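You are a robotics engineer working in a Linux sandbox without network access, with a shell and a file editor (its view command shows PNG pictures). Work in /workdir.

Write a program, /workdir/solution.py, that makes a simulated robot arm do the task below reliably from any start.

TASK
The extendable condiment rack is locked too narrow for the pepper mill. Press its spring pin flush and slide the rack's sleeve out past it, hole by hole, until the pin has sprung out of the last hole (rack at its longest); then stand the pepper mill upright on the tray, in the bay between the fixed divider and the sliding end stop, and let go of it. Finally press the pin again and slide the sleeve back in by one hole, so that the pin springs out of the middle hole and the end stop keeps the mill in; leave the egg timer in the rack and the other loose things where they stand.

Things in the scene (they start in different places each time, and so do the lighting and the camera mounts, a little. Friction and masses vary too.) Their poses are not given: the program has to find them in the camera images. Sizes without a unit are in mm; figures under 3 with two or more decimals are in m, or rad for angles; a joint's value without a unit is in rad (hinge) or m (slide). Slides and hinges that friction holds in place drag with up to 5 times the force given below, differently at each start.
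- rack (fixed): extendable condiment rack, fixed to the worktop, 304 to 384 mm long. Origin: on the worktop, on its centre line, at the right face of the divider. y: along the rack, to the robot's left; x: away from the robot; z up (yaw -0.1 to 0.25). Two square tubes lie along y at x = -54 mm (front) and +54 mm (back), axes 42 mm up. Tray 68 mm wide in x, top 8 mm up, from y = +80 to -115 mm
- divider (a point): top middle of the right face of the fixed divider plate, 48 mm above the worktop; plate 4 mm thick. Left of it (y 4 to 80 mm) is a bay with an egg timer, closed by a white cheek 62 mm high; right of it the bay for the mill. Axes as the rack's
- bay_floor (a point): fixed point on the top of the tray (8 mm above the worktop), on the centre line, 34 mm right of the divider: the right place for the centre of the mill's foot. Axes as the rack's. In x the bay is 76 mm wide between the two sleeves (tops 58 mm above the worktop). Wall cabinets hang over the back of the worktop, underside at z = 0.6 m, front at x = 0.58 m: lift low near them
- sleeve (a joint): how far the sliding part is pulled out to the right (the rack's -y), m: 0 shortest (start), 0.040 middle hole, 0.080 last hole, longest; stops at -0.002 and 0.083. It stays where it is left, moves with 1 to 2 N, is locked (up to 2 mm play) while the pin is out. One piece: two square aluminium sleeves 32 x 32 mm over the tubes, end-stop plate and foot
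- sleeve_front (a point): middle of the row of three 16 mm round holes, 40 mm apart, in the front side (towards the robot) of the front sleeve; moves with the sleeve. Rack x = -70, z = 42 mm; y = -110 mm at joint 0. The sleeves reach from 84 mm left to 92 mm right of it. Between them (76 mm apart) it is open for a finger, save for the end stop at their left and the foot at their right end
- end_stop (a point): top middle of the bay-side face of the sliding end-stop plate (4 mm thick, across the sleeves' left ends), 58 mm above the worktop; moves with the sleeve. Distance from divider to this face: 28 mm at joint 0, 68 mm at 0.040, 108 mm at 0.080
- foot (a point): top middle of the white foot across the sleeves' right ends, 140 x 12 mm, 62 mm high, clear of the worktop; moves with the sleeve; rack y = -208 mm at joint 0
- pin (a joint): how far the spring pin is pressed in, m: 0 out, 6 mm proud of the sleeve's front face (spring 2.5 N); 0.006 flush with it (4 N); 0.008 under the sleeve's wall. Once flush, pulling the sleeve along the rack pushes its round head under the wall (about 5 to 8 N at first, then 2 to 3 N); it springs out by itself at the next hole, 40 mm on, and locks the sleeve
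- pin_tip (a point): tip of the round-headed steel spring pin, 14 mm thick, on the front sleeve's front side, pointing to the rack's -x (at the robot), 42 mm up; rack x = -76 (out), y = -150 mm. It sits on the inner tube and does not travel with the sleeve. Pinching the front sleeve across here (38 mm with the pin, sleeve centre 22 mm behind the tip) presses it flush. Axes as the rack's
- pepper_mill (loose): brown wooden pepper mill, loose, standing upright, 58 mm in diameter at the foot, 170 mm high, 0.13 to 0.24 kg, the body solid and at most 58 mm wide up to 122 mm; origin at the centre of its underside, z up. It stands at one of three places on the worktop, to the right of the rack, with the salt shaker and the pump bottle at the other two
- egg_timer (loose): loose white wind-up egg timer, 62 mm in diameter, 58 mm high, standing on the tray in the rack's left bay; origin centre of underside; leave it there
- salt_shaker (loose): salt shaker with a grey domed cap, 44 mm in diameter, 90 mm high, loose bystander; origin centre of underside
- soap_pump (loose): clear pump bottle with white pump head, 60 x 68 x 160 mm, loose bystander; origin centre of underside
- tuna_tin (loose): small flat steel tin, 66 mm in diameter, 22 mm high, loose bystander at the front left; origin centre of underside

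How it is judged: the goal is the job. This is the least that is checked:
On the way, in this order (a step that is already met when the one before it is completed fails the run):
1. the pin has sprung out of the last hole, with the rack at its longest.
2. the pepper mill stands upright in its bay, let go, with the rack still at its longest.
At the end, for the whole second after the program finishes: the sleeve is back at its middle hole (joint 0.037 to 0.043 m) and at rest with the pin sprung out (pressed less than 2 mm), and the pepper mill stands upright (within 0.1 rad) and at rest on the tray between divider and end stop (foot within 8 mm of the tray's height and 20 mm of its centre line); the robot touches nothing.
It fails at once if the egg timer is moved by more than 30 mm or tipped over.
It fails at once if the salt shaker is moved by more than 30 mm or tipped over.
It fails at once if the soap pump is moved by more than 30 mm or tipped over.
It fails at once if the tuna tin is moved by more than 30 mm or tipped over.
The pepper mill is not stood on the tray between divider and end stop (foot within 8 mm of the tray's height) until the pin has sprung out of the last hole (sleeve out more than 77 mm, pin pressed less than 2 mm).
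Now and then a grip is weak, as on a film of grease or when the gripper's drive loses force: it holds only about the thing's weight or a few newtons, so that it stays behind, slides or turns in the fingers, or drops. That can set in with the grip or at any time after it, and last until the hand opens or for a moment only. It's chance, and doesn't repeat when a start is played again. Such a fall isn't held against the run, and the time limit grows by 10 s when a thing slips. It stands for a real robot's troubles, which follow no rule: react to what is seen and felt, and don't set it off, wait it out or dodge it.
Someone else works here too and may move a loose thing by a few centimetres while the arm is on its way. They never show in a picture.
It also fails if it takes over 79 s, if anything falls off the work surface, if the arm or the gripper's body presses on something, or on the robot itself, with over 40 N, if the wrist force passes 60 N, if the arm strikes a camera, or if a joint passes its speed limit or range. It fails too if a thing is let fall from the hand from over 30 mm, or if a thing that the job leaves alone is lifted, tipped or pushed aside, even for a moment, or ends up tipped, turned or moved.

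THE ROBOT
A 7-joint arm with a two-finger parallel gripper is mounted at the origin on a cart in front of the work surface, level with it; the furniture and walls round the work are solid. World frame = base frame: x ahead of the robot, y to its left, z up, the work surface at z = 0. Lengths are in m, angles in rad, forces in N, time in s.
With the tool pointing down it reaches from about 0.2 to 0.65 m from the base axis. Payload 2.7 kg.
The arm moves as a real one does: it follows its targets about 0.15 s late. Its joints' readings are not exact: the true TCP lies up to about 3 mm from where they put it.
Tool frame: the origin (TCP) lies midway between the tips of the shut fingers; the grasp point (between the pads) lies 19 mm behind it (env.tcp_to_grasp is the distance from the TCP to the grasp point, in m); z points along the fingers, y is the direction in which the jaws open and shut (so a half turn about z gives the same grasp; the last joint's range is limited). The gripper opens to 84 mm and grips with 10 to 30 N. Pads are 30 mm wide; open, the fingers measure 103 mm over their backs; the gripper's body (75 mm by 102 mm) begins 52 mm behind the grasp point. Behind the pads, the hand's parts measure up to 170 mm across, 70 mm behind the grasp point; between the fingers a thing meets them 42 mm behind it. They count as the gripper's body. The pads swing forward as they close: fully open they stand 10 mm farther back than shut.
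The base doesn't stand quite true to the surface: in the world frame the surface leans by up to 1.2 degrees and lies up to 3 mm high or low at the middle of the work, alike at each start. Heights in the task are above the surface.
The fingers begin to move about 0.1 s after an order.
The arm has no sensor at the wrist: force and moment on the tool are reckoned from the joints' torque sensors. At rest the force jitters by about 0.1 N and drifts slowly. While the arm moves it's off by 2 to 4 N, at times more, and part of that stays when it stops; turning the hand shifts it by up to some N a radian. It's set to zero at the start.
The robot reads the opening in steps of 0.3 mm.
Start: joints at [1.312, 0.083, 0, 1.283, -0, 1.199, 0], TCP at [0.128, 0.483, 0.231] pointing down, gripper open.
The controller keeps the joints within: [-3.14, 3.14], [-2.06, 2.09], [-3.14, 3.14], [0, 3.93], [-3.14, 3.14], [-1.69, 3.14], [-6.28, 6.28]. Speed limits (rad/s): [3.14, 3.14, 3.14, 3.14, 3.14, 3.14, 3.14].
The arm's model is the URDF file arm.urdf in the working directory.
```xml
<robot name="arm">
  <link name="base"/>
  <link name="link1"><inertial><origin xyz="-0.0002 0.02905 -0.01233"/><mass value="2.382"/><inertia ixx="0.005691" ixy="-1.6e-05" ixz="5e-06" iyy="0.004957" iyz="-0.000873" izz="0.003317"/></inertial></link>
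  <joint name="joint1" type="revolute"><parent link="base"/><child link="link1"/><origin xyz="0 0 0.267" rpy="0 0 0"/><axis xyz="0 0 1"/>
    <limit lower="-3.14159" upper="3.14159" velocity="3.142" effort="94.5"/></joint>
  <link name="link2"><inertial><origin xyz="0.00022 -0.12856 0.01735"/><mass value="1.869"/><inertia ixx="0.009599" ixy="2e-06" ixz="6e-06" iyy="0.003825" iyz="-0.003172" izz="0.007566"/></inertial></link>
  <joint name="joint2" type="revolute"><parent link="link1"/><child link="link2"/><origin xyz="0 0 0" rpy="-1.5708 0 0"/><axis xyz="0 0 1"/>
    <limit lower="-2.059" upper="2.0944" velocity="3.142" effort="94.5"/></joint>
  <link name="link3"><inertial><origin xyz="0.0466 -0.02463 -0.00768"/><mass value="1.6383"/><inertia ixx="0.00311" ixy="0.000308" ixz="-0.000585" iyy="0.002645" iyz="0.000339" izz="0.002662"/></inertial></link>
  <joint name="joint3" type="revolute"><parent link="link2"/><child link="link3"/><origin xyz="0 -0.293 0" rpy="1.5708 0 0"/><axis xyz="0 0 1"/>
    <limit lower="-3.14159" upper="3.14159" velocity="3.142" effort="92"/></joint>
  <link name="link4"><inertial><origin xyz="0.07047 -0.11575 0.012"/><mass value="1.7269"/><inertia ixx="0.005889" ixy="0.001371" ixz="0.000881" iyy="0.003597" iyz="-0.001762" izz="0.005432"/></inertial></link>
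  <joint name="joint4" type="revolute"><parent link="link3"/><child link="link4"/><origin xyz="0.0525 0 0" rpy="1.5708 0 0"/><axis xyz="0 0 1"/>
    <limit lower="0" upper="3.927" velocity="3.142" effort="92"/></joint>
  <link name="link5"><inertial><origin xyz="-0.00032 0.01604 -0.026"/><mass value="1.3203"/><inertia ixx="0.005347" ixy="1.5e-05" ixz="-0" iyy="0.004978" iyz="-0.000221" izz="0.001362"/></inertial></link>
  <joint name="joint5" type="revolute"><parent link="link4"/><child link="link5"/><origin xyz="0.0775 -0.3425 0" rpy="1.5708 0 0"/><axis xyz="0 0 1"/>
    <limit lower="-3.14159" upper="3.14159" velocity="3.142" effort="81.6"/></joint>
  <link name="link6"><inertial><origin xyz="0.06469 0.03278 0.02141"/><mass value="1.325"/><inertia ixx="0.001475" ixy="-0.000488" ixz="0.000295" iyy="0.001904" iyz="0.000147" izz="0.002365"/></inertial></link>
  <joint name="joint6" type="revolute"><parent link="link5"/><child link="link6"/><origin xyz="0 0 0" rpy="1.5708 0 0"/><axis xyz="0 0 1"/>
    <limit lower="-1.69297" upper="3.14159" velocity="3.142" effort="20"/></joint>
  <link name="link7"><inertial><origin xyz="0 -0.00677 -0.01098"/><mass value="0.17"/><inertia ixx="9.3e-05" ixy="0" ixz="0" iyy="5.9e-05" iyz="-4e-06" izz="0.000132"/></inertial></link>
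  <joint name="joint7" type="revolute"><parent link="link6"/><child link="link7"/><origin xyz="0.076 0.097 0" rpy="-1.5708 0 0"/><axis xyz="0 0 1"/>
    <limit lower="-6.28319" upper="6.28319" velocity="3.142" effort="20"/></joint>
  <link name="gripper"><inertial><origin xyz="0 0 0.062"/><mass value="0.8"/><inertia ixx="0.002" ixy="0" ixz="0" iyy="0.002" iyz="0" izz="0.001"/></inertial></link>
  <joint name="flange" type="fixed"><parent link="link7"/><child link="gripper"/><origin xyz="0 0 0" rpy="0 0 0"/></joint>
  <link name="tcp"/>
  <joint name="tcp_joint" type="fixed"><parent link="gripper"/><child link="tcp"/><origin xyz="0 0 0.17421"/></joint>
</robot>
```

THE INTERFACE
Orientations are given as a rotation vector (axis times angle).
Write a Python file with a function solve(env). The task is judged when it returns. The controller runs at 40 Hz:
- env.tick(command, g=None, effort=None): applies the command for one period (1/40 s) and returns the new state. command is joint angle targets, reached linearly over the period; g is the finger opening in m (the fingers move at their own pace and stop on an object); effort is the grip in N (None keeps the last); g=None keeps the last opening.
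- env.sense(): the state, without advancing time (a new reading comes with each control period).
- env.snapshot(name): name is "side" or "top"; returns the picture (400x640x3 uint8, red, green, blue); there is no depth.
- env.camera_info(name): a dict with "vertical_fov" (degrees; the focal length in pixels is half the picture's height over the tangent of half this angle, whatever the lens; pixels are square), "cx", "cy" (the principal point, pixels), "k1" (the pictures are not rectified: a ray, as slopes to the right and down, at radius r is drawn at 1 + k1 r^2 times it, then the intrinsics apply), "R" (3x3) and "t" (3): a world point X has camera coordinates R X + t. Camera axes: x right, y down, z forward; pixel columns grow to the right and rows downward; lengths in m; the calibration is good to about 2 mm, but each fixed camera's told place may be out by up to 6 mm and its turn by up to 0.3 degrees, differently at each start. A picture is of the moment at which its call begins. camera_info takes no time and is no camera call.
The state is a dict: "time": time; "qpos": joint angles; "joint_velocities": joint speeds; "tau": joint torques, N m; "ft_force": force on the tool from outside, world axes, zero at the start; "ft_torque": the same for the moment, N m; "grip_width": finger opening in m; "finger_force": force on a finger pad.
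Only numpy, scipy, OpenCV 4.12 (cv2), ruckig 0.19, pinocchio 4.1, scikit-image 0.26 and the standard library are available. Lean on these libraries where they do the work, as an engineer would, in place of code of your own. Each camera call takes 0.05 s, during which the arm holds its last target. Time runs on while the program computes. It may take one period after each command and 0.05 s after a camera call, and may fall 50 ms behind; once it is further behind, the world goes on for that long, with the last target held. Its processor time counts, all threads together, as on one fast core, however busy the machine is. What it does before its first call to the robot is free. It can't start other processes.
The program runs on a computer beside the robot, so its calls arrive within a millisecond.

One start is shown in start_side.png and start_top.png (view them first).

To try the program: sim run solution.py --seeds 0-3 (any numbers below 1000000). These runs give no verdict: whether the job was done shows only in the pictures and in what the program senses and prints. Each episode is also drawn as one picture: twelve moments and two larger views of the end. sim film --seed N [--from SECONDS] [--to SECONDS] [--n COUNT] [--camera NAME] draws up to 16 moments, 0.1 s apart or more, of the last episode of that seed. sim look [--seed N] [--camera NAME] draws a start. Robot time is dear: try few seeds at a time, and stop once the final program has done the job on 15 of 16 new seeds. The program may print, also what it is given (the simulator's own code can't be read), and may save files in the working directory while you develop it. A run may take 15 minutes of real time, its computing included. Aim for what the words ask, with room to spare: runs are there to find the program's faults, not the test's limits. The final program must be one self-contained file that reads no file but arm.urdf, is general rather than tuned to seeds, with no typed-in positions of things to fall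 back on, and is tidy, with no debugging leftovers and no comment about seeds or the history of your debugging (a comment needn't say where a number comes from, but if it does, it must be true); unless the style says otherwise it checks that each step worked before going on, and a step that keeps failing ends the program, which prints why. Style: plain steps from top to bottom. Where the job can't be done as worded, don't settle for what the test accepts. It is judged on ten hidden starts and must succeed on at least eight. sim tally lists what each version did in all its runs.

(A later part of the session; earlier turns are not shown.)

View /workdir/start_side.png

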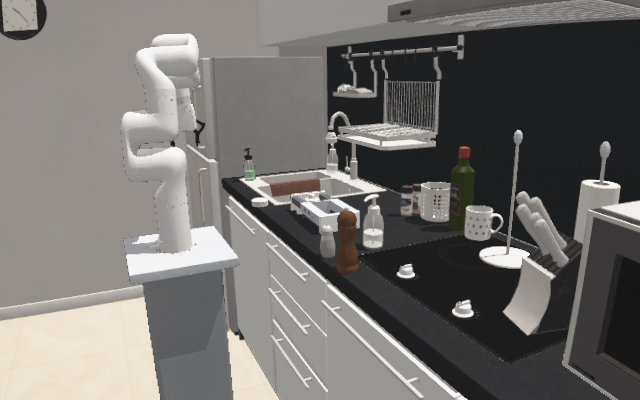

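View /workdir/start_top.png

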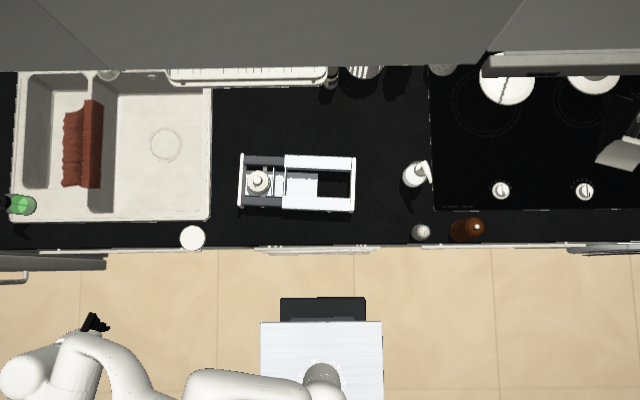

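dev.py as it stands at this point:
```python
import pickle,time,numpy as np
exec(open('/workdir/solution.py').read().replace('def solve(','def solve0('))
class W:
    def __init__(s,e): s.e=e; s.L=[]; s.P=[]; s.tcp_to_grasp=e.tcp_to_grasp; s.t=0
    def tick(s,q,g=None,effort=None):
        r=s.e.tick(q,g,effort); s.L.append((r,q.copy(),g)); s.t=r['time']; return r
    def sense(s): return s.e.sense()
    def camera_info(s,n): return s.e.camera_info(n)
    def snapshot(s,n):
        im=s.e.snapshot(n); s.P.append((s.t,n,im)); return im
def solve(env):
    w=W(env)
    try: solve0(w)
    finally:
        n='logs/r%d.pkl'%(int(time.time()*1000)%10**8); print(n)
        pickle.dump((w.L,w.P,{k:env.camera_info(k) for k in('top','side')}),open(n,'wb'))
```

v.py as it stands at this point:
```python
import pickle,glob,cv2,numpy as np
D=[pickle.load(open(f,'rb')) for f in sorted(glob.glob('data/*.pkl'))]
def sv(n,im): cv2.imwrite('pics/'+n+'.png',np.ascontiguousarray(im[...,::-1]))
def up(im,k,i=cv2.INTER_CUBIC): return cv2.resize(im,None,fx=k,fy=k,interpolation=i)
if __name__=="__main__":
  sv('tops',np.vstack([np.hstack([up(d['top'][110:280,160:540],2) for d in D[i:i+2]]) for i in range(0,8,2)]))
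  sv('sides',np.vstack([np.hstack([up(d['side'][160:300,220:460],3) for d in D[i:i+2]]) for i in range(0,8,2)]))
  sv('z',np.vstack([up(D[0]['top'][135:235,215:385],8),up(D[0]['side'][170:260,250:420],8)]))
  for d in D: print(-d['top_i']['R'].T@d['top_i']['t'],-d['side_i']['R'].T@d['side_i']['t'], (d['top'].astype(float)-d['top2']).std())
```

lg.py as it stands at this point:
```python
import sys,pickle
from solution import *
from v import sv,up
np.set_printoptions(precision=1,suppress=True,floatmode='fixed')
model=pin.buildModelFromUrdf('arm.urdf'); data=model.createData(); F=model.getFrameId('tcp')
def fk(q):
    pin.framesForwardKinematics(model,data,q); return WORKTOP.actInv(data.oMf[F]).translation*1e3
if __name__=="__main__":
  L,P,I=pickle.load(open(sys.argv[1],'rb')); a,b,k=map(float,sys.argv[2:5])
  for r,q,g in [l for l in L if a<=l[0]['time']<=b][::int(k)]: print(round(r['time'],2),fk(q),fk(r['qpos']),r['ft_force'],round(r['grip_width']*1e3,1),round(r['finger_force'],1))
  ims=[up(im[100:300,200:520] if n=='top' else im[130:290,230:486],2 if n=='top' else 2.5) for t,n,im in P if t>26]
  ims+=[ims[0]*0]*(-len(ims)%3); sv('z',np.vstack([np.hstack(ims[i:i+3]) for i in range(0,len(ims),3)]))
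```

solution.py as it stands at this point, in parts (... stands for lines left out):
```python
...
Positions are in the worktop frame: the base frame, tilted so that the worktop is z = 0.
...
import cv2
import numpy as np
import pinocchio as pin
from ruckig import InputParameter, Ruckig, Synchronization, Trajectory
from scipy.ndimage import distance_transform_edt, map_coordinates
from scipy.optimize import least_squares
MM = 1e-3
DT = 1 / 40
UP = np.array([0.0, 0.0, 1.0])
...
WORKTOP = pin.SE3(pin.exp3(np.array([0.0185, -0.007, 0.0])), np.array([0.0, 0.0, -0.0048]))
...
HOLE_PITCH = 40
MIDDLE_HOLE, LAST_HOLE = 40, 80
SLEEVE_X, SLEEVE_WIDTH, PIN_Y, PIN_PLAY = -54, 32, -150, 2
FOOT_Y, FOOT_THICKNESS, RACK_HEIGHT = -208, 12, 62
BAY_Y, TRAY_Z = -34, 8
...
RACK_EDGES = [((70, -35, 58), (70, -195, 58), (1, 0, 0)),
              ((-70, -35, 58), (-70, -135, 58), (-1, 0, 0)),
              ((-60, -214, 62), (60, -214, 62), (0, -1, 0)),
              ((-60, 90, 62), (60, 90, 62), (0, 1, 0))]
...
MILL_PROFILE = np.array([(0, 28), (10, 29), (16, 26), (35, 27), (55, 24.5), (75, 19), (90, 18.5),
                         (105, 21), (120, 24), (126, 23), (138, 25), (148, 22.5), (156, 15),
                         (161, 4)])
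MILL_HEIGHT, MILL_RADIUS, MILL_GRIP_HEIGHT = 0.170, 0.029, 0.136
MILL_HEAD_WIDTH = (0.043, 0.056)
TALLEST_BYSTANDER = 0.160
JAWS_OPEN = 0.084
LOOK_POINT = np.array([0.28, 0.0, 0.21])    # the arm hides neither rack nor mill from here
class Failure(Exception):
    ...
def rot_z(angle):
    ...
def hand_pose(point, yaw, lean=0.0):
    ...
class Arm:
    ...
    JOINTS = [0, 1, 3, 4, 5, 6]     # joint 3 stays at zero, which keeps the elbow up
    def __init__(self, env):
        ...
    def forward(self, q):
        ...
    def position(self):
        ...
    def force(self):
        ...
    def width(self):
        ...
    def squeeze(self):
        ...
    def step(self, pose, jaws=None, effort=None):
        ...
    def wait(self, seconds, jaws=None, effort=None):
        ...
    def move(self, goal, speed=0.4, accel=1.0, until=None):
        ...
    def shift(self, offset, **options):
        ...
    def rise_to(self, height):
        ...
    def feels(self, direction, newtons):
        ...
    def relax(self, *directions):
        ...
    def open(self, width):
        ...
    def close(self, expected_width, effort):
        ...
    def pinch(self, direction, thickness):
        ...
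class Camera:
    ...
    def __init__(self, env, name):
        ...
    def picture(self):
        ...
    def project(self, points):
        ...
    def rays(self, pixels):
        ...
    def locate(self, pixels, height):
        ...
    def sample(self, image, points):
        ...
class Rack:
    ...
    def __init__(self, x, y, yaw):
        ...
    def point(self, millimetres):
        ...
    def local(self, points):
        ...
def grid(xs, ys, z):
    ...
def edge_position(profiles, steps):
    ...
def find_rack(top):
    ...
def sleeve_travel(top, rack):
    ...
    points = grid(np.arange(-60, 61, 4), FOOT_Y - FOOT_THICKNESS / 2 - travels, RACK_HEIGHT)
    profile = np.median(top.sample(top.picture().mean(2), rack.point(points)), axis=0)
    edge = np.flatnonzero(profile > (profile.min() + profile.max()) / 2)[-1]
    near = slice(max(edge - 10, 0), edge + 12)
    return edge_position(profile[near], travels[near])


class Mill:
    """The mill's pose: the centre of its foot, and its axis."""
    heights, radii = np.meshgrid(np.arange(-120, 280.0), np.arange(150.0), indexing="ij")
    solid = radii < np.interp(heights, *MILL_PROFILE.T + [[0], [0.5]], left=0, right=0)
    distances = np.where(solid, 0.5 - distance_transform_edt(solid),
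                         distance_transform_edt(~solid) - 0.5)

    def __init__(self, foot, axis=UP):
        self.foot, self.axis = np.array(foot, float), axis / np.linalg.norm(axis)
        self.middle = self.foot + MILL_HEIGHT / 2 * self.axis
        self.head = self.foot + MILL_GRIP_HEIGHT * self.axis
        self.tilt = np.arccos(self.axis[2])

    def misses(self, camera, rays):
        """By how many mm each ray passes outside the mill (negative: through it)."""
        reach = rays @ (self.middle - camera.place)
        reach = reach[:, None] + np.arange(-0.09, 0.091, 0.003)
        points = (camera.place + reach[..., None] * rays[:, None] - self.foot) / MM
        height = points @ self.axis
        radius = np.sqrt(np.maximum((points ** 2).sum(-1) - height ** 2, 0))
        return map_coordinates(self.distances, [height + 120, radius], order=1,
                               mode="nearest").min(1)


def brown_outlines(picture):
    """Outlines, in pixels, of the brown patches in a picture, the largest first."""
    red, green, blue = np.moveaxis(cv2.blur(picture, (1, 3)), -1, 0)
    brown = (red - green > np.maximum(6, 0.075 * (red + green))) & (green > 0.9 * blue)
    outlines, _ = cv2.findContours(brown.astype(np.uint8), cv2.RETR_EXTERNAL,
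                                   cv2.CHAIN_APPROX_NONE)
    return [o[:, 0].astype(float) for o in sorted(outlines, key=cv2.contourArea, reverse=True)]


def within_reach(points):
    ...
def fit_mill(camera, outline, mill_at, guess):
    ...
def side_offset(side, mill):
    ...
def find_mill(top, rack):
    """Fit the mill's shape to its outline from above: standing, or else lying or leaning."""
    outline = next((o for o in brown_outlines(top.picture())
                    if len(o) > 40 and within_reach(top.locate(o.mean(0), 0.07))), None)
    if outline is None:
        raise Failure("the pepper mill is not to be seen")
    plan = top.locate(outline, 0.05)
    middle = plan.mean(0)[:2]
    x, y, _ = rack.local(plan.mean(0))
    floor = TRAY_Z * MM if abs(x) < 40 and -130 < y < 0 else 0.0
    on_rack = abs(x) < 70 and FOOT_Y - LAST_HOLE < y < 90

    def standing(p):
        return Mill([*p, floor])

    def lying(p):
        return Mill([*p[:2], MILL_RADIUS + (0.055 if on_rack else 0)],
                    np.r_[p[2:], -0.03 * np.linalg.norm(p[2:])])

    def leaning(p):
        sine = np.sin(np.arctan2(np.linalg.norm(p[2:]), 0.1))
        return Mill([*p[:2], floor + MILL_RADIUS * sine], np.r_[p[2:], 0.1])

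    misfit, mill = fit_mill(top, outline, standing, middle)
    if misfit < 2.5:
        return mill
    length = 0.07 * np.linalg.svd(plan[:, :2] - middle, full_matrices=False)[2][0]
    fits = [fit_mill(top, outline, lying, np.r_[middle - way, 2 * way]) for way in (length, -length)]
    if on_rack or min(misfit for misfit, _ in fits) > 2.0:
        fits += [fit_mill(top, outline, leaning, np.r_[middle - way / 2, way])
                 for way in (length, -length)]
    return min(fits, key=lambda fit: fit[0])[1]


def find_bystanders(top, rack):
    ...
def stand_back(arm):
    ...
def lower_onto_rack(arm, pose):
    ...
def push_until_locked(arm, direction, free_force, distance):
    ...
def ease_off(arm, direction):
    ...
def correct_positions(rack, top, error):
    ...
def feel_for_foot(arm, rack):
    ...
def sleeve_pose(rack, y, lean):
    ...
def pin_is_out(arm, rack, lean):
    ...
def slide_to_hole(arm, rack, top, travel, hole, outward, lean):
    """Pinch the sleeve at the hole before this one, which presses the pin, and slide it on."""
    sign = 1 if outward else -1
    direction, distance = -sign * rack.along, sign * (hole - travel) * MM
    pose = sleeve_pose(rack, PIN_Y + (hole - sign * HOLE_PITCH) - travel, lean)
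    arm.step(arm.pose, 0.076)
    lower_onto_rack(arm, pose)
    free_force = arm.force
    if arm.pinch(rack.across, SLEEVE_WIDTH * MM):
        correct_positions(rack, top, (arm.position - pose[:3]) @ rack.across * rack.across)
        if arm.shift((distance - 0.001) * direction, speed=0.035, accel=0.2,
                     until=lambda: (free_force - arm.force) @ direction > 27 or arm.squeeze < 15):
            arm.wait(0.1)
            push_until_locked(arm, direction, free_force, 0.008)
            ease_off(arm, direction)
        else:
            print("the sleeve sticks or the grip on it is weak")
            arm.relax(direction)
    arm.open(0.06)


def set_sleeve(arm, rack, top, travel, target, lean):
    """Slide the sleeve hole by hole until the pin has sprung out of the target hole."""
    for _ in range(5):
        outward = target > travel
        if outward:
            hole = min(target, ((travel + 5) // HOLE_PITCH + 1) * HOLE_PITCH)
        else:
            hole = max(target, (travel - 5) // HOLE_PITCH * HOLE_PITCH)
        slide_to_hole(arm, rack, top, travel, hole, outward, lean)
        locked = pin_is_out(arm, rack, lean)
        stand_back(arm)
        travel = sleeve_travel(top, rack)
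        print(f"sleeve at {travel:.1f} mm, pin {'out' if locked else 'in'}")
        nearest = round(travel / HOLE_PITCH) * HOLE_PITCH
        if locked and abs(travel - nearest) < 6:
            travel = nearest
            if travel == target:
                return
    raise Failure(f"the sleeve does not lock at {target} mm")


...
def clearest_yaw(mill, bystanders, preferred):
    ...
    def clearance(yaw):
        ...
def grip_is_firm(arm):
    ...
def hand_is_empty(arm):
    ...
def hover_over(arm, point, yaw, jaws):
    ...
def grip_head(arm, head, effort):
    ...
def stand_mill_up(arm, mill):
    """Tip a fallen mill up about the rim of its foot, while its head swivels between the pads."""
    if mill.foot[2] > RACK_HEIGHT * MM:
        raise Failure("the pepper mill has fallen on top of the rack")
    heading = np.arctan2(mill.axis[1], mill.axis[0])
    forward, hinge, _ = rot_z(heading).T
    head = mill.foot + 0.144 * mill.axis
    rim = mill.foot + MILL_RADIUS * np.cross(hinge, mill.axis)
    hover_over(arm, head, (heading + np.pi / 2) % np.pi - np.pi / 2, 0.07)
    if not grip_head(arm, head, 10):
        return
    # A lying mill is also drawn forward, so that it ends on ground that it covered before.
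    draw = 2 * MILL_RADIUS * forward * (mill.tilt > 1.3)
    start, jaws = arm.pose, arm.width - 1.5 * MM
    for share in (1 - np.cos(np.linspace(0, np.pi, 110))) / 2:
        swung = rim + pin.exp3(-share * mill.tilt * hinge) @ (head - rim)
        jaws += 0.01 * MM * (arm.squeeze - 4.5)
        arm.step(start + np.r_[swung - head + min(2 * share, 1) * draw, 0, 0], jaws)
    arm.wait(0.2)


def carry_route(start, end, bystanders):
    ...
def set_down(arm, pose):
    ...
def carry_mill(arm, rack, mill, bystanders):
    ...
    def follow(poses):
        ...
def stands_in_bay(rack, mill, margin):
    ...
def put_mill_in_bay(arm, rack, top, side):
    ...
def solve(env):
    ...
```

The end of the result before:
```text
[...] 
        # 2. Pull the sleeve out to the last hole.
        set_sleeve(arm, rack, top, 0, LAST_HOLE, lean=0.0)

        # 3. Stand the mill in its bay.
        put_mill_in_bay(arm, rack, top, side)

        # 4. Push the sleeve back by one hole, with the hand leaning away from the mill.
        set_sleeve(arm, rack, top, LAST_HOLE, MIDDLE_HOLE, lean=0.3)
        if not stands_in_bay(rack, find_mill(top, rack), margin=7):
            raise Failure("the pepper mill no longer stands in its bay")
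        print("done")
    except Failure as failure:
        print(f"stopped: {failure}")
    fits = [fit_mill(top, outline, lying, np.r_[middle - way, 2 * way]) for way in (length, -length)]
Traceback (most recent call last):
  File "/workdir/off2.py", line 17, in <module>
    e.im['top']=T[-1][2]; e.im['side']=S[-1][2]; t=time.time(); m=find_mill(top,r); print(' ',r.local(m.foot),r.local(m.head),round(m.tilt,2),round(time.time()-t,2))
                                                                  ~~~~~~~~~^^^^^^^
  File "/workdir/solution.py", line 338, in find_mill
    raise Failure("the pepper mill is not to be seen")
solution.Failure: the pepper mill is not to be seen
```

```bash
cd /workdir; python - <<'E'
s=open('solution.py').read()
def rep(a,b):
    global s
    assert s.count(a)==1,a
    s=s.replace(a,b)
a=s.index("    if arm.pinch(rack.across"); b=s.index("def set_sleeve")
s=s[:a]+'''    pinched = arm.pinch(rack.across, SLEEVE_WIDTH * MM)
    start = arm.position

    def in_trouble():
        return (free_force - arm.force) @ direction > 27 or arm.squeeze < 15

    def at_hole():
        return (arm.position - start) @ direction > distance - 0.001

    if pinched:
        correct_positions(rack, top, (start - pose[:3]) @ rack.across * rack.across)
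    if pinched and arm.shift(distance * direction, speed=0.035, accel=0.2, until=in_trouble):
        # The arm gives under the sleeve's drag, so the sleeve may still be short of the hole.
        arm.shift(0.006 * direction, speed=0.012, until=lambda: at_hole() or in_trouble())
        push_until_locked(arm, direction, free_force, 0.007)
        ease_off(arm, direction)
    else:
        print("the sleeve sticks or the grip on it is weak")
        arm.relax(direction)
    arm.open(0.06)


'''+s[b:]
a=s.index("class Mill:"); b=s.index("    def __init__(self, foot")
s=s[:a]+'''def mill_distances(lowest):
    """Signed distance to the mill's surface for every mm of height above lowest, and of radius."""
    heights, radii = np.meshgrid(np.arange(lowest, 280.0), np.arange(150.0), indexing="ij")
    solid = radii < np.interp(heights, MILL_PROFILE[:, 0], MILL_PROFILE[:, 1] + 0.5, 0, 0)
    return np.where(solid, 0.5 - distance_transform_edt(solid),
                    distance_transform_edt(~solid) - 0.5)


class Mill:
    """The mill's pose: the centre of its foot, and its axis."""
    LOWEST = -120
    DISTANCES = mill_distances(LOWEST)

'''+s[b:]
rep("self.distances, [height + 120, radius]","self.DISTANCES, [height - self.LOWEST, radius]")
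rep('''    fits = [fit_mill(top, outline, lying, np.r_[middle - way, 2 * way]) for way in (length, -length)]''','''    ways = (length, -length)
    fits = [fit_mill(top, outline, lying, np.r_[middle - way, 2 * way]) for way in ways]''')
rep('''np.r_[middle - way / 2, way])
                 for way in (length, -length)]''','''np.r_[middle - way / 2, way]) for way in ways]''')
rep('''        jaws += 0.01 * MM * (arm.squeeze - 4.5)
''','''        jaws += 0.01 * MM * (arm.squeeze - 4.5)    # a light grip lets the head swivel
''')
rep('''    def standing(p):''','''    # p holds the foot's x and y, then the horizontal part of the axis.
    def standing(p):''')
open('solution.py','w').write(s)
E
sim run solution.py --seeds 100-107
```

```text
seed 100: ran (52.13 s, 0.4 s of it while the program computed)
  peaks (forces smoothed over 0.04 s; joint_speed as a share of its limit): {'wrist_N': 19.62, 'joint_speed': 0.72}
  printed:
    sleeve at 38.1 mm, pin out
    sleeve at 77.8 mm, pin out
    mill at x -100.2, y -521.0 mm in the rack's frame, tilted 0.00 rad
    mill at x -0.4, y -33.9 mm in the rack's frame, tilted 0.00 rad
    sleeve at 38.8 mm, pin out
    mill at x -120.8, y -57.4 mm in the rack's frame, tilted 1.60 rad
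    stopped: the pepper mill no longer stands in its bay
seed 101: ran (51.96 s, 0.11 s of it while the program computed)
  peaks (forces smoothed over 0.04 s; joint_speed as a share of its limit): {'wrist_N': 18.35, 'joint_speed': 0.7}
  printed:
    sleeve at 38.2 mm, pin out
    sleeve at 78.2 mm, pin out
    mill at x -214.1, y -481.3 mm in the rack's frame, tilted 0.00 rad
    mill at x -0.3, y -36.1 mm in the rack's frame, tilted 0.00 rad
    sleeve at 39.1 mm, pin out
    mill at x 0.3, y -36.1 mm in the rack's frame, tilted 0.00 rad
    done
seed 102: ran (55.54 s, 0.17 s of it while the program computed)
  peaks (forces smoothed over 0.04 s; joint_speed as a share of its limit): {'wrist_N': 27.67, 'joint_speed': 0.74}; upsets: ['pepper_mill was moved 26 mm at 29.2 s']
  printed:
    sleeve at 39.0 mm, pin out
    sleeve at 79.2 mm, pin out
    mill at x -114.8, y -516.0 mm in the rack's frame, tilted 0.00 rad
    the mill may have been moved: looking again
    mill at x -138.2, y -508.2 mm in the rack's frame, tilted 0.00 rad
    mill at x 0.9, y -33.2 mm in the rack's frame, tilted 0.00 rad
    sleeve at 39.8 mm, pin out
    mill at x 1.1, y -33.2 mm in the rack's frame, tilted 0.00 rad
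    done
seed 103: ran (54.43 s)
  peaks (forces smoothed over 0.04 s; joint_speed as a share of its limit): {'wrist_N': 25.22, 'joint_speed': 0.7}; upsets: ['pepper_mill was moved 18 mm at 28.5 s']
  printed:
    sleeve at 37.9 mm, pin out
    sleeve at 77.6 mm, pin out
    mill at x -228.7, y -460.7 mm in the rack's frame, tilted 0.00 rad
    the mill may have been moved: looking again
    mill at x -232.4, y -478.1 mm in the rack's frame, tilted 0.00 rad
    mill at x 0.7, y -35.8 mm in the rack's frame, tilted 0.00 rad
    sleeve at 38.9 mm, pin out
    mill at x 1.0, y -35.9 mm in the rack's frame, tilted 0.00 rad
    done
seed 104: ran (55.95 s)
  peaks (forces smoothed over 0.04 s; joint_speed as a share of its limit): {'wrist_N': 33.89, 'joint_speed': 0.71}
  printed:
    sleeve at 37.8 mm, pin out
    sleeve at 77.6 mm, pin out
    mill at x -125.5, y -406.8 mm in the rack's frame, tilted 0.00 rad
    the grip on the mill is weak: putting it back
    mill at x -126.6, y -409.7 mm in the rack's frame, tilted 0.00 rad
    mill at x 0.1, y -34.7 mm in the rack's frame, tilted 0.00 rad
    sleeve at 38.8 mm, pin out
    mill at x 0.0, y -34.7 mm in the rack's frame, tilted 0.00 rad
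    done
seed 105: ran (55.03 s, 0.05 s of it while the program computed)
  peaks (forces smoothed over 0.04 s; joint_speed as a share of its limit): {'wrist_N': 28.74, 'joint_speed': 0.69}; upsets: ['pepper_mill was moved 29 mm at 29.9 s']
  printed:
    sleeve at 38.3 mm, pin out
    sleeve at 78.1 mm, pin out
    mill at x -171.3, y -416.8 mm in the rack's frame, tilted 0.00 rad
    the fingers came down on something at the mill
    mill at x -147.5, y -400.0 mm in the rack's frame, tilted 0.00 rad
    mill at x 2.5, y -37.0 mm in the rack's frame, tilted 0.00 rad
    sleeve at 38.8 mm, pin out
    mill at x 2.5, y -37.0 mm in the rack's frame, tilted 0.00 rad
    done
seed 106: ran (50.35 s, 0.05 s of it while the program computed)
  peaks (forces smoothed over 0.04 s; joint_speed as a share of its limit): {'wrist_N': 23.23, 'joint_speed': 0.71}
  printed:
    sleeve at 38.2 mm, pin out
    sleeve at 78.0 mm, pin out
    mill at x -15.1, y -376.9 mm in the rack's frame, tilted 0.00 rad
    mill at x 3.4, y -35.9 mm in the rack's frame, tilted 0.00 rad
    sleeve at 39.1 mm, pin out
    mill at x 3.5, y -35.9 mm in the rack's frame, tilted 0.00 rad
    done
seed 107: ran (50.64 s, 0.07 s of it while the program computed)
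  peaks (forces smoothed over 0.04 s; joint_speed as a share of its limit): {'wrist_N': 19.15, 'joint_speed': 0.69}
  printed:
    sleeve at 38.1 mm, pin out
    sleeve at 77.9 mm, pin out
    mill at x -214.8, y -355.1 mm in the rack's frame, tilted 0.00 rad
    mill at x -0.1, y -31.8 mm in the rack's frame, tilted 0.00 rad
    sleeve at 39.1 mm, pin out
    mill at x -0.1, y -31.8 mm in the rack's frame, tilted 0.00 rad
    done
seed 100 drawn, picture: /workdir/pics/film_32_100.png
seed 101 drawn, picture: /workdir/pics/film_32_101.png
seed 102 drawn, picture: /workdir/pics/film_32_102.png
seed 103 drawn, picture: /workdir/pics/film_32_103.png
seed 104 drawn, picture: /workdir/pics/film_32_104.png
seed 105 drawn, picture: /workdir/pics/film_32_105.png
seed 106 drawn, picture: /workdir/pics/film_32_106.png
seed 107 drawn, picture: /workdir/pics/film_32_107.png
8 run
```

View /workdir/pics/film_32_100.png

```bash
cd /workdir; sim film --seed 105 --from 28.6 --to 31.6 --n 12 --camera side;  sim film --seed 100 --from 40 --to 52 --n 16 --camera side; sim tally
```

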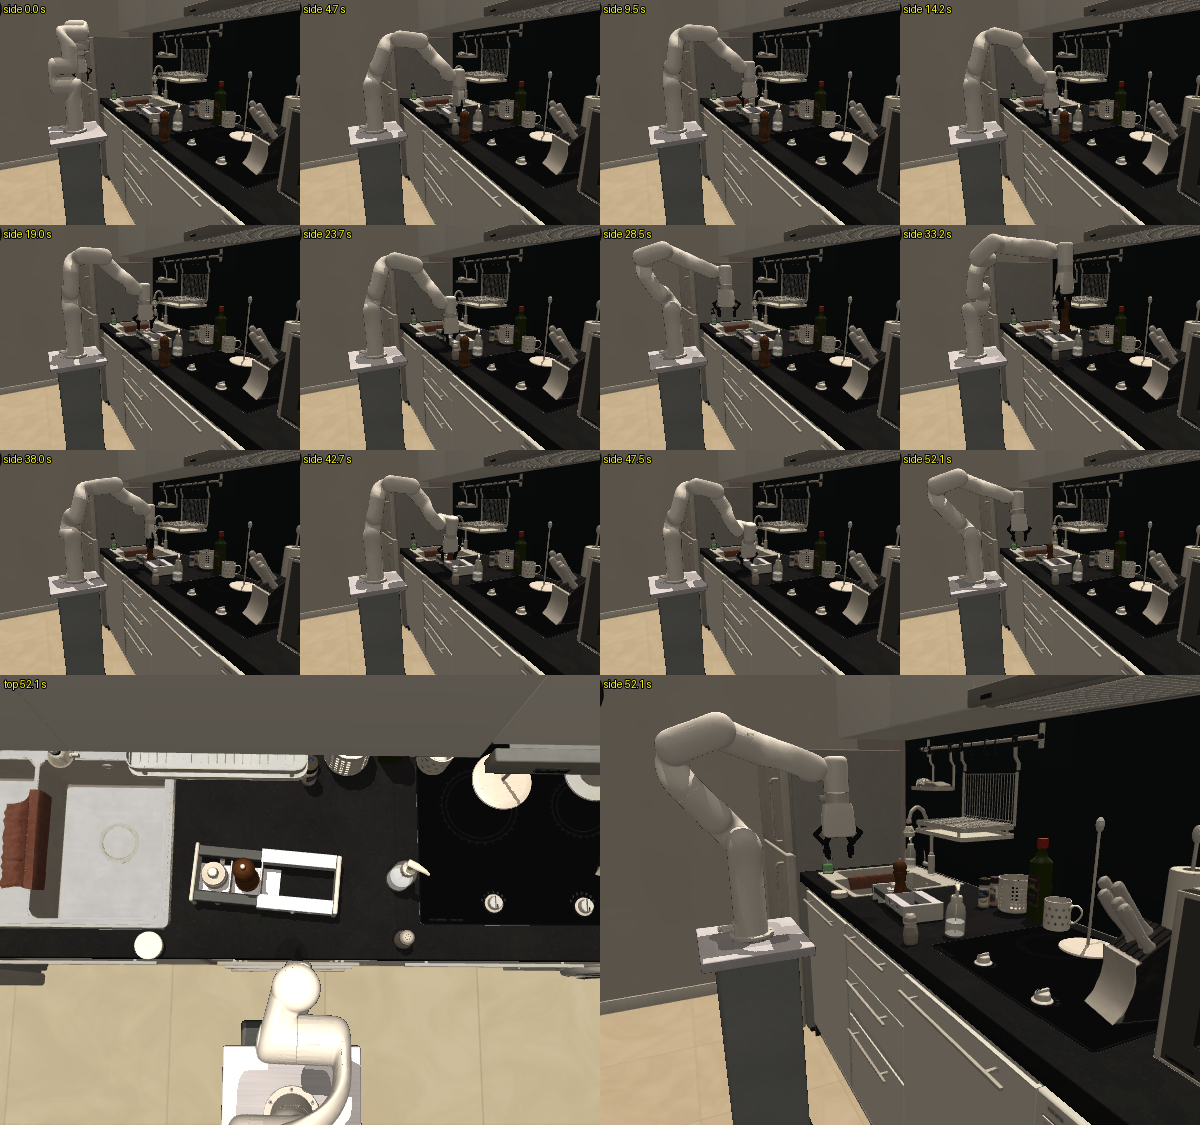

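```text
picture: /workdir/pics/part_1_105.png
picture: /workdir/pics/part_2_100.png
version 1, cap.py: 8 runs, on seeds 0-7; peak wrist force 0 N, highest fall 0 mm, largest shift of a thing to be left alone 0 mm
version 2, e1.py: 1 runs, on seeds 0; peak wrist force 19 N, highest fall 0 mm, largest shift of a thing to be left alone 0 mm
version 3, e2.py: 2 runs, on seeds 4-5; peak wrist force 20 N, highest fall 0 mm, largest shift of a thing to be left alone 0 mm
version 4, dev.py: 3 runs, on seeds 0-2; peak wrist force 28 N, highest fall 0 mm, largest shift of a thing to be left alone 0 mm
version 5, drop.py: 5 runs, on seeds 3-7; peak wrist force 32 N, highest fall 71 mm, largest shift of a thing to be left alone 0 mm
version 6, drop.py: 1 runs, on seeds 5; peak wrist force 18 N, highest fall 800 mm, largest shift of a thing to be left alone 0 mm
version 7, lay.py: 1 runs, on seeds 6; peak wrist force 29 N, highest fall 0 mm, largest shift of a thing to be left alone 0 mm
version 8, lay.py: 1 runs, on seeds 6; peak wrist force 22 N, highest fall 5 mm, largest shift of a thing to be left alone 0 mm
version 9, lay.py: 1 runs, on seeds 6; peak wrist force 29 N, highest fall 0 mm, largest shift of a thing to be left alone 0 mm
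version 10, lay.py: 1 runs, on seeds 6; peak wrist force 20 N, highest fall 0 mm, largest shift of a thing to be left alone 0 mm
version 11, solution.py as it stands: 8 runs, on seeds 100-107; peak wrist force 34 N, highest fall 0 mm, largest shift of a thing to be left alone 0 mm
```

View /workdir/pics/part_1_105.png

```bash
cd /workdir; sim run dev.py --seeds 100;  sim run dev.py --seeds 105; python - <<'E'
import pickle,glob,os
from solution import *
from v import sv,up
fs=sorted(glob.glob('logs/r*.pkl'),key=os.path.getmtime)[-2:]; print(fs)
L,P,I=pickle.load(open(fs[0],'rb')); o=[]
for t,n,im in [p for p in P if p[1]=='top'][-3::2]:
    x=im.copy()
    for c in brown_outlines(im.astype(np.float32)): c=c.astype(int); x[c[:,1],c[:,0]]=(0,255,0)
    o+=[up(im[160:250,220:290],5),up(x[160:250,220:290],5,cv2.INTER_NEAREST)]
    print(im[180:235:2,262].tolist())
sv('m',np.hstack(o))
L,P,I=pickle.load(open(fs[1],'rb')); print([(round(p[0],2),p[1]) for p in P])
E
python lg.py $(ls -t logs/r*.pkl|head -1) 28.6 31.2 3
```

View /workdir/pics/m.png

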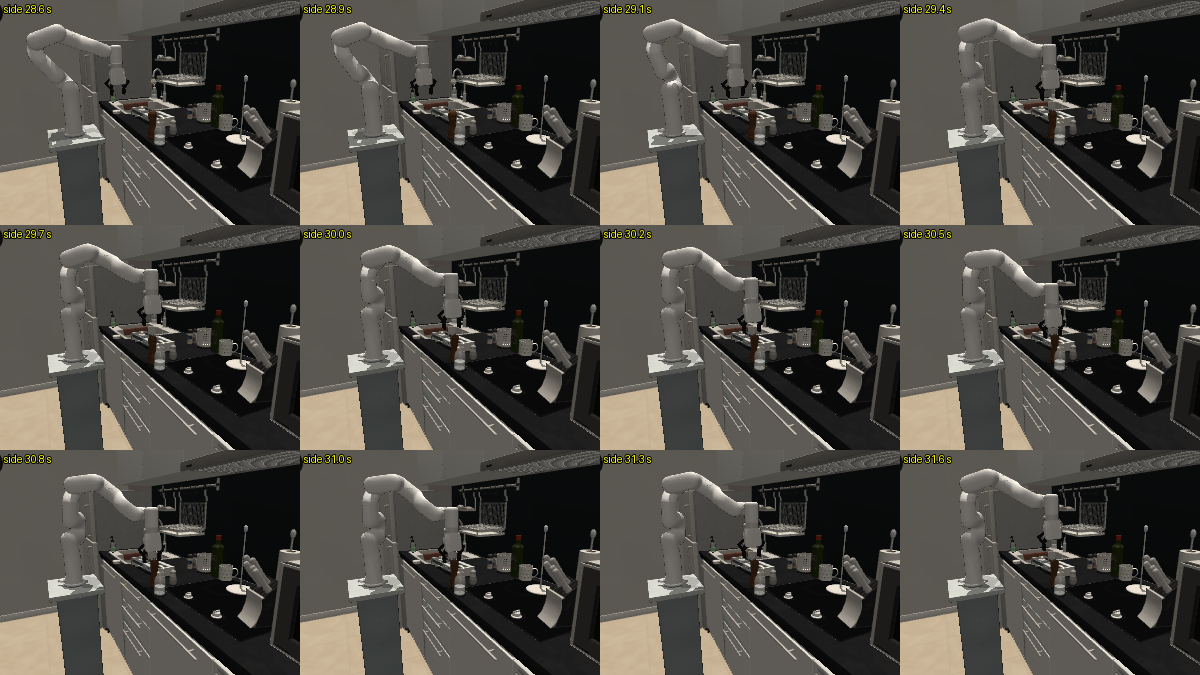

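```text
seed 100: ran (51.78 s, 0.06 s of it while the program computed)
  peaks (forces smoothed over 0.04 s; joint_speed as a share of its limit): {'wrist_N': 19.62, 'joint_speed': 0.72}
  printed:
    sleeve at 38.1 mm, pin out
    sleeve at 77.9 mm, pin out
    mill at x -100.1, y -521.1 mm in the rack's frame, tilted 0.00 rad
    mill at x 0.9, y -34.3 mm in the rack's frame, tilted 0.00 rad
    sleeve at 38.8 mm, pin out
    mill at x 21.5, y -23.6 mm in the rack's frame, tilted 0.28 rad
    stopped: the pepper mill no longer stands in its bay
    logs/r19251660.pkl
seed 100 drawn, picture: /workdir/pics/film_33_100.png
1 run
seed 105: ran (54.95 s, 0.07 s of it while the program computed)
  peaks (forces smoothed over 0.04 s; joint_speed as a share of its limit): {'wrist_N': 28.77, 'joint_speed': 0.69}; upsets: ['pepper_mill was moved 29 mm at 29.9 s']
  printed:
    sleeve at 38.3 mm, pin out
    sleeve at 78.1 mm, pin out
    mill at x -171.3, y -416.8 mm in the rack's frame, tilted 0.00 rad
    the fingers came down on something at the mill
    mill at x -147.5, y -400.0 mm in the rack's frame, tilted 0.00 rad
    mill at x -2.5, y -37.2 mm in the rack's frame, tilted 0.00 rad
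    sleeve at 39.1 mm, pin out
    mill at x -2.4, y -37.1 mm in the rack's frame, tilted 0.00 rad
    done
    logs/r19351591.pkl
seed 105 drawn, picture: /workdir/pics/film_34_105.png
1 run
['logs/r19251660.pkl', 'logs/r19351591.pkl']
[[54, 46, 41], [59, 48, 42], [58, 47, 40], [121, 99, 87], [249, 250, 250], [249, 250, 250], [235, 237, 238], [119, 119, 111], [121, 120, 113], [121, 122, 114], [120, 121, 114], [57, 57, 54], [47, 47, 44], [47, 46, 44], [47, 46, 43], [53, 53, 49], [55, 53, 50], [54, 52, 49], [53, 51, 49], [53, 51, 48], [53, 52, 49], [54, 52, 49], [55, 54, 50], [56, 56, 51], [55, 54, 50], [58, 56, 51], [56, 54, 49], [56, 54, 50]]
[[56, 49, 44], [61, 50, 44], [61, 50, 44], [122, 101, 89], [249, 250, 251], [249, 250, 251], [236, 238, 238], [120, 120, 113], [124, 123, 115], [124, 124, 116], [122, 123, 116], [60, 60, 56], [50, 49, 46], [50, 49, 46], [49, 49, 46], [56, 56, 53], [57, 56, 53], [56, 54, 52], [57, 55, 52], [57, 55, 52], [55, 53, 51], [55, 53, 50], [57, 56, 51], [58, 57, 53], [58, 56, 52], [61, 58, 53], [58, 57, 52], [58, 56, 51]]
[(0, 'top'), (18.55, 'top'), (28.23, 'top'), (28.23, 'top'), (28.23, 'top'), (28.23, 'side'), (29.52, 'side'), (32.7, 'top'), (32.7, 'top'), (32.7, 'side'), (34.1, 'side'), (43.33, 'top'), (53.55, 'top'), (53.55, 'top')]
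28.6 [283.0  -6.7 210.0] [280.2  -0.4 210.0] [-1.0  0.4  0.3] 69.5 0.0
28.68 [289.2 -20.8 210.0] [281.4  -3.1 210.0] [-2.1  0.9  0.2] 80.9 0.0
28.75 [299.2 -43.3 210.0] [285.2 -11.0 210.1] [-2.9  1.4 -0.1] 84.1 0.0
28.82 [312.8 -74.1 210.0] [292.3 -25.9 210.3] [-2.3  1.2 -1.3] 84.1 0.0
28.9 [ 328.9 -110.4  210.0] [303.1 -48.6 210.7] [-1.9  2.1  0.0] 84.1 0.0
28.98 [ 345.5 -147.9  210.0] [317.1 -78.4 211.2] [-1.2  1.0 -0.0] 84.1 0.0
29.05 [ 361.6 -184.3  210.0] [ 332.8 -112.8  211.7] [-2.0  0.7 -0.3] 84.1 0.0
29.12 [ 375.3 -215.2  210.0] [ 348.8 -149.0  211.9] [-2.7 -0.2  0.3] 84.1 0.0
29.2 [ 385.3 -237.9  210.0] [ 363.6 -183.6  211.8] [-2.5 -0.4  0.5] 84.1 0.0
29.27 [ 391.6 -252.1  210.0] [ 375.7 -213.2  211.2] [-0.4 -1.1 -1.2] 84.1 0.0
29.35 [ 394.3 -258.1  210.0] [ 384.6 -235.3  210.6] [-0.9 -1.2 -0.4] 84.1 0.0
29.43 [ 394.7 -259.0  210.0] [ 390.1 -249.2  210.0] [-1.9 -0.7  0.4] 84.1 0.0
29.5 [ 394.7 -259.0  210.0] [ 392.7 -255.9  209.6] [-2.1  0.1  0.9] 84.1 0.0
29.62 [ 394.7 -259.0  209.8] [ 394.2 -258.8  209.7] [-1.5  1.1  0.0] 84.1 0.0
29.7 [ 394.7 -259.0  207.4] [ 394.5 -259.1  209.7] [-1.6  1.2  0.1] 84.1 0.0
29.77 [ 394.7 -259.0  200.6] [ 394.7 -259.2  208.8] [-1.4  1.2  0.4] 84.1 0.0
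29.85 [ 394.7 -259.0  191.7] [ 395.0 -259.3  205.5] [-0.5 -0.1  1.6] 84.1 0.0
29.93 [ 394.7 -259.0  182.7] [ 395.1 -259.3  199.0] [-0.9 -0.8  0.5] 84.1 0.0
30.0 [ 394.7 -259.0  173.7] [ 395.0 -259.2  190.8] [-1.4  0.7  1.6] 84.1 0.0
30.07 [ 394.7 -259.0  164.7] [ 394.9 -259.2  181.9] [-1.2  0.4 -0.2] 84.1 0.0
30.15 [ 394.7 -259.0  155.7] [ 394.8 -259.1  172.9] [-1.6 -0.2  0.6] 84.1 0.0
30.23 [ 394.7 -259.0  146.7] [ 394.8 -259.1  163.9] [-1.7 -0.9  0.4] 84.1 0.0
30.3 [ 394.7 -259.0  137.7] [ 394.8 -259.1  154.9] [-1.5 -1.0  1.0] 84.1 0.0
30.38 [ 394.7 -259.0  128.7] [ 394.8 -259.1  145.9] [-1.2 -0.3  0.9] 84.1 0.0
30.45 [ 394.7 -259.0  140.6] [ 397.1 -260.5  139.7] [-0.7 -0.3 20.4] 84.1 7.0
30.52 [ 394.7 -259.0  141.1] [ 398.8 -261.2  139.2] [-1.3 -0.6 10.4] 84.1 3.4
30.6 [ 394.7 -259.0  142.4] [ 396.6 -259.9  140.4] [ 0.1 -0.0  2.3] 84.1 0.9
30.68 [ 394.7 -259.0  142.6] [ 395.4 -259.3  141.6] [-0.3 -0.9 -0.1] 84.1 0.1
30.75 [ 394.7 -259.0  142.6] [ 395.0 -259.2  142.3] [-0.7 -0.9 -0.2] 84.1 0.1
30.82 [ 394.7 -259.0  142.6] [ 394.9 -259.1  142.6] [-1.0 -1.0 -0.5] 84.1 0.1
30.9 [ 394.7 -259.0  142.6] [ 394.8 -259.1  142.7] [-0.8 -1.1 -0.6] 84.1 0.1
30.98 [ 394.7 -259.0  143.9] [ 394.7 -259.0  142.7] [-0.7 -1.3 -0.7] 84.1 0.1
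31.05 [ 394.7 -259.0  149.6] [ 394.6 -259.0  143.1] [-1.0 -0.9 -0.9] 84.1 0.1
31.12 [ 394.7 -259.0  160.7] [ 394.3 -258.8  145.6] [-1.6 -0.5 -1.7] 84.1 0.0
31.2 [ 394.7 -259.0  175.4] [ 394.1 -258.6  152.1] [-1.5  0.2 -1.9] 84.1 0.0
```

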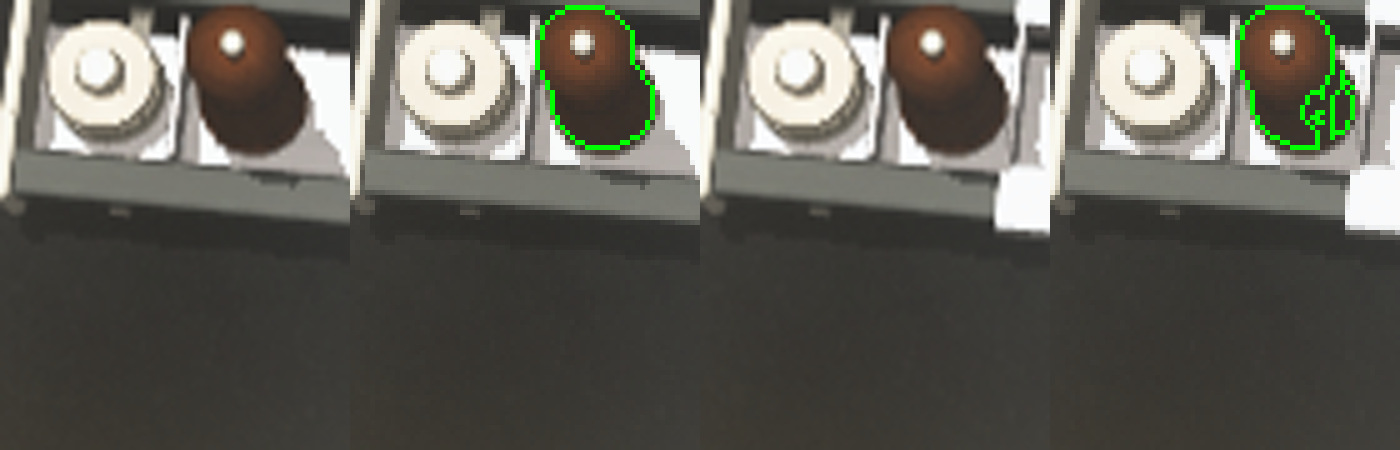

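```bash
cd /workdir; cat > col.py <<'E'
import pickle,glob
from solution import *
from v import sv,up,D
class E:
    def __init__(s,I): s.I=I; s.im={}
    def camera_info(s,n): return s.I[n]
    def snapshot(s,n): return s.im[n]
o=[]
for f in sorted(glob.glob('logs/r*.pkl')):
    L,P,I=pickle.load(open(f,'rb')); e=E(I); top=Camera(e,'top'); e.im['top']=P[0][2]; r=find_rack(top)
    im=[p for p in P if p[1]=='top'][-1][2]; e.im['top']=im
    try: m=find_mill(top,r)
    except Failure: continue
    im=im.astype(np.float32)
    col=lambda p: np.array([top.sample(im[...,k],p).mean() for k in range(3)]).round().astype(int)
    ol=[c for c in brown_outlines(im) if len(c)>40 and within_reach(top.locate(c.mean(0),.07))][0]
    print(f[6:-4],'top',col(r.point(grid([-130,-120],[-100,-50,0],0))),'tube',col(r.point(grid([-54],[20,40,60],55))),'foot',col((m.foot+[-.02,0,.012])[None]),r.local(m.foot).round(1),round(m.tilt,2),round(fit_mill(top,ol,lambda p:Mill([*p,m.foot[2]]),m.foot[:2])[0],2))
    x=im.astype(np.uint8)
    for c in brown_outlines(im): c=c.astype(int); x[c[:,1],c[:,0]]=(0,255,0)
    u,v=top.project(m.middle).astype(int); o.append(up(x[v-35:v+35,u-35:u+35],4,cv2.INTER_NEAREST))
o+=[o[0]*0]*(-len(o)%5); sv('m',np.vstack([np.hstack(o[i:i+5]) for i in range(0,len(o),5)]))
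E
python col.py
python - <<'E'
s=open('/workdir/solution.py').read()
a=s.index("    red, green, blue = np.moveaxis"); b=s.index("    return [o[:, 0]")
s=s[:a]+'''    red, green, blue = np.moveaxis(cv2.GaussianBlur(picture, (3, 3), 0.6), -1, 0)
    # In deep shadow the wood is only a little redder than its grey surroundings.
    least = np.interp(red + green, [100, 160, 500], [5, 12, 38])
    brown = ((red - green > least) & (green > 0.9 * blue)).astype(np.uint8)
    brown = cv2.morphologyEx(brown, cv2.MORPH_CLOSE, np.ones((3, 3), np.uint8))
    outlines, _ = cv2.findContours(brown, cv2.RETR_EXTERNAL, cv2.CHAIN_APPROX_NONE)
'''+s[b:]
open('/workdir/solution.py','w').write(s)
E
echo; python col.py
```

View /workdir/pics/m.png

```text
17804399 top [28 27 26] tube [108 110 113] foot [37 20 10] [  1.3 -34.5   8. ] 0.0 0.74
17813044 top [28 28 28] tube [104 106 105] foot [49 27 14] [  2.4 -33.1   8. ] 0.0 0.92
17814882 top [29 29 27] tube [113 116 111] foot [40 23 10] [  0.  -35.2   8. ] 0.0 1.13
18067749 top [26 26 26] tube [ 99  99 102] foot [49 28 16] [-149.4 -334.6    0. ] 0.0 0.3
18073022 top [28 28 27] tube [105 111 106] foot [35 19  9] [ -3.2 -64.    8. ] 0.0 1.46
18074600 top [53 35 25] tube [104 100  98] foot [87 44 19] [-116.1 -209.1   29. ] 1.6 23.61
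18077080 top [49 48 47] tube [112 109 115] foot [55 44 40] [  -2.3 -152.6    0. ] 0.0 1.27
18171448 top [26 25 26] tube [ 99 101 105] foot [32 17  9] [-123.7 -420.2    0. ] 0.0 0.65
18501394 top [51 50 49] tube [113 110 116] foot [35 33 32] [ -62.9 -268.3   22.7] 0.9 18.93
18576635 top [51 50 49] tube [113 110 117] foot [42 40 38] [-122.9 -281.3   24.1] 0.98 21.0
18653354 top [51 50 50] tube [113 110 116] foot [35 34 32] [ -63.  -268.3   22.7] 0.9 18.76
18728750 top [51 50 49] tube [113 110 116] foot [46 32 26] [ -34.2 -282.9    0. ] 0.0 0.46
19251660 top [59 57 54] tube [124 124 116] foot [75 57 46] [ 21.5 -23.6  16.2] 0.28 5.15
19351591 top [28 29 28] tube [124 126 125] foot [32 19  9] [ -2.4 -37.1   8. ] 0.0 1.46

17804399 top [28 27 26] tube [108 110 113] foot [37 20 10] [  1.2 -34.5   8. ] 0.0 0.71
17813044 top [28 28 28] tube [104 106 105] foot [48 27 14] [  2.3 -33.1   8. ] 0.0 0.8
17814882 top [29 29 27] tube [113 116 111] foot [40 23 10] [ -0.1 -35.3   8. ] 0.0 1.06
18067749 top [26 26 26] tube [ 99  99 102] foot [49 28 16] [-148.9 -334.6    0. ] 0.0 0.3
18073022 top [28 28 27] tube [105 111 106] foot [35 19  9] [ -3.4 -64.1   8. ] 0.0 1.49
18074600 top [53 35 25] tube [104 100  98] foot [85 43 19] [-116.  -210.1   29. ] 1.6 23.85
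18077080 top [49 48 47] tube [112 109 115] foot [55 44 40] [  -2.3 -152.3    0. ] 0.0 0.84
18171448 top [26 25 26] tube [ 99 101 105] foot [33 18  9] [-123.6 -419.9    0. ] 0.0 0.4
18501394 top [51 50 49] tube [113 110 116] foot [35 33 32] [ -63.1 -268.6   22.7] 0.9 18.99
18576635 top [51 50 49] tube [113 110 117] foot [42 40 38] [-122.8 -281.4   24.1] 0.98 21.03
18653354 top [51 50 50] tube [113 110 116] foot [35 34 32] [ -63.3 -268.6   22.8] 0.9 18.98
18728750 top [51 50 49] tube [113 110 116] foot [46 33 26] [ -34.2 -282.7    0. ] 0.0 0.39
19251660 top [59 57 54] tube [124 124 116] foot [60 51 46] [ -0.5 -34.8   8. ] 0.0 2.08
19351591 top [28 29 28] tube [124 126 125] foot [32 19  9] [ -2.2 -37.    8. ] 0.0 1.5
```

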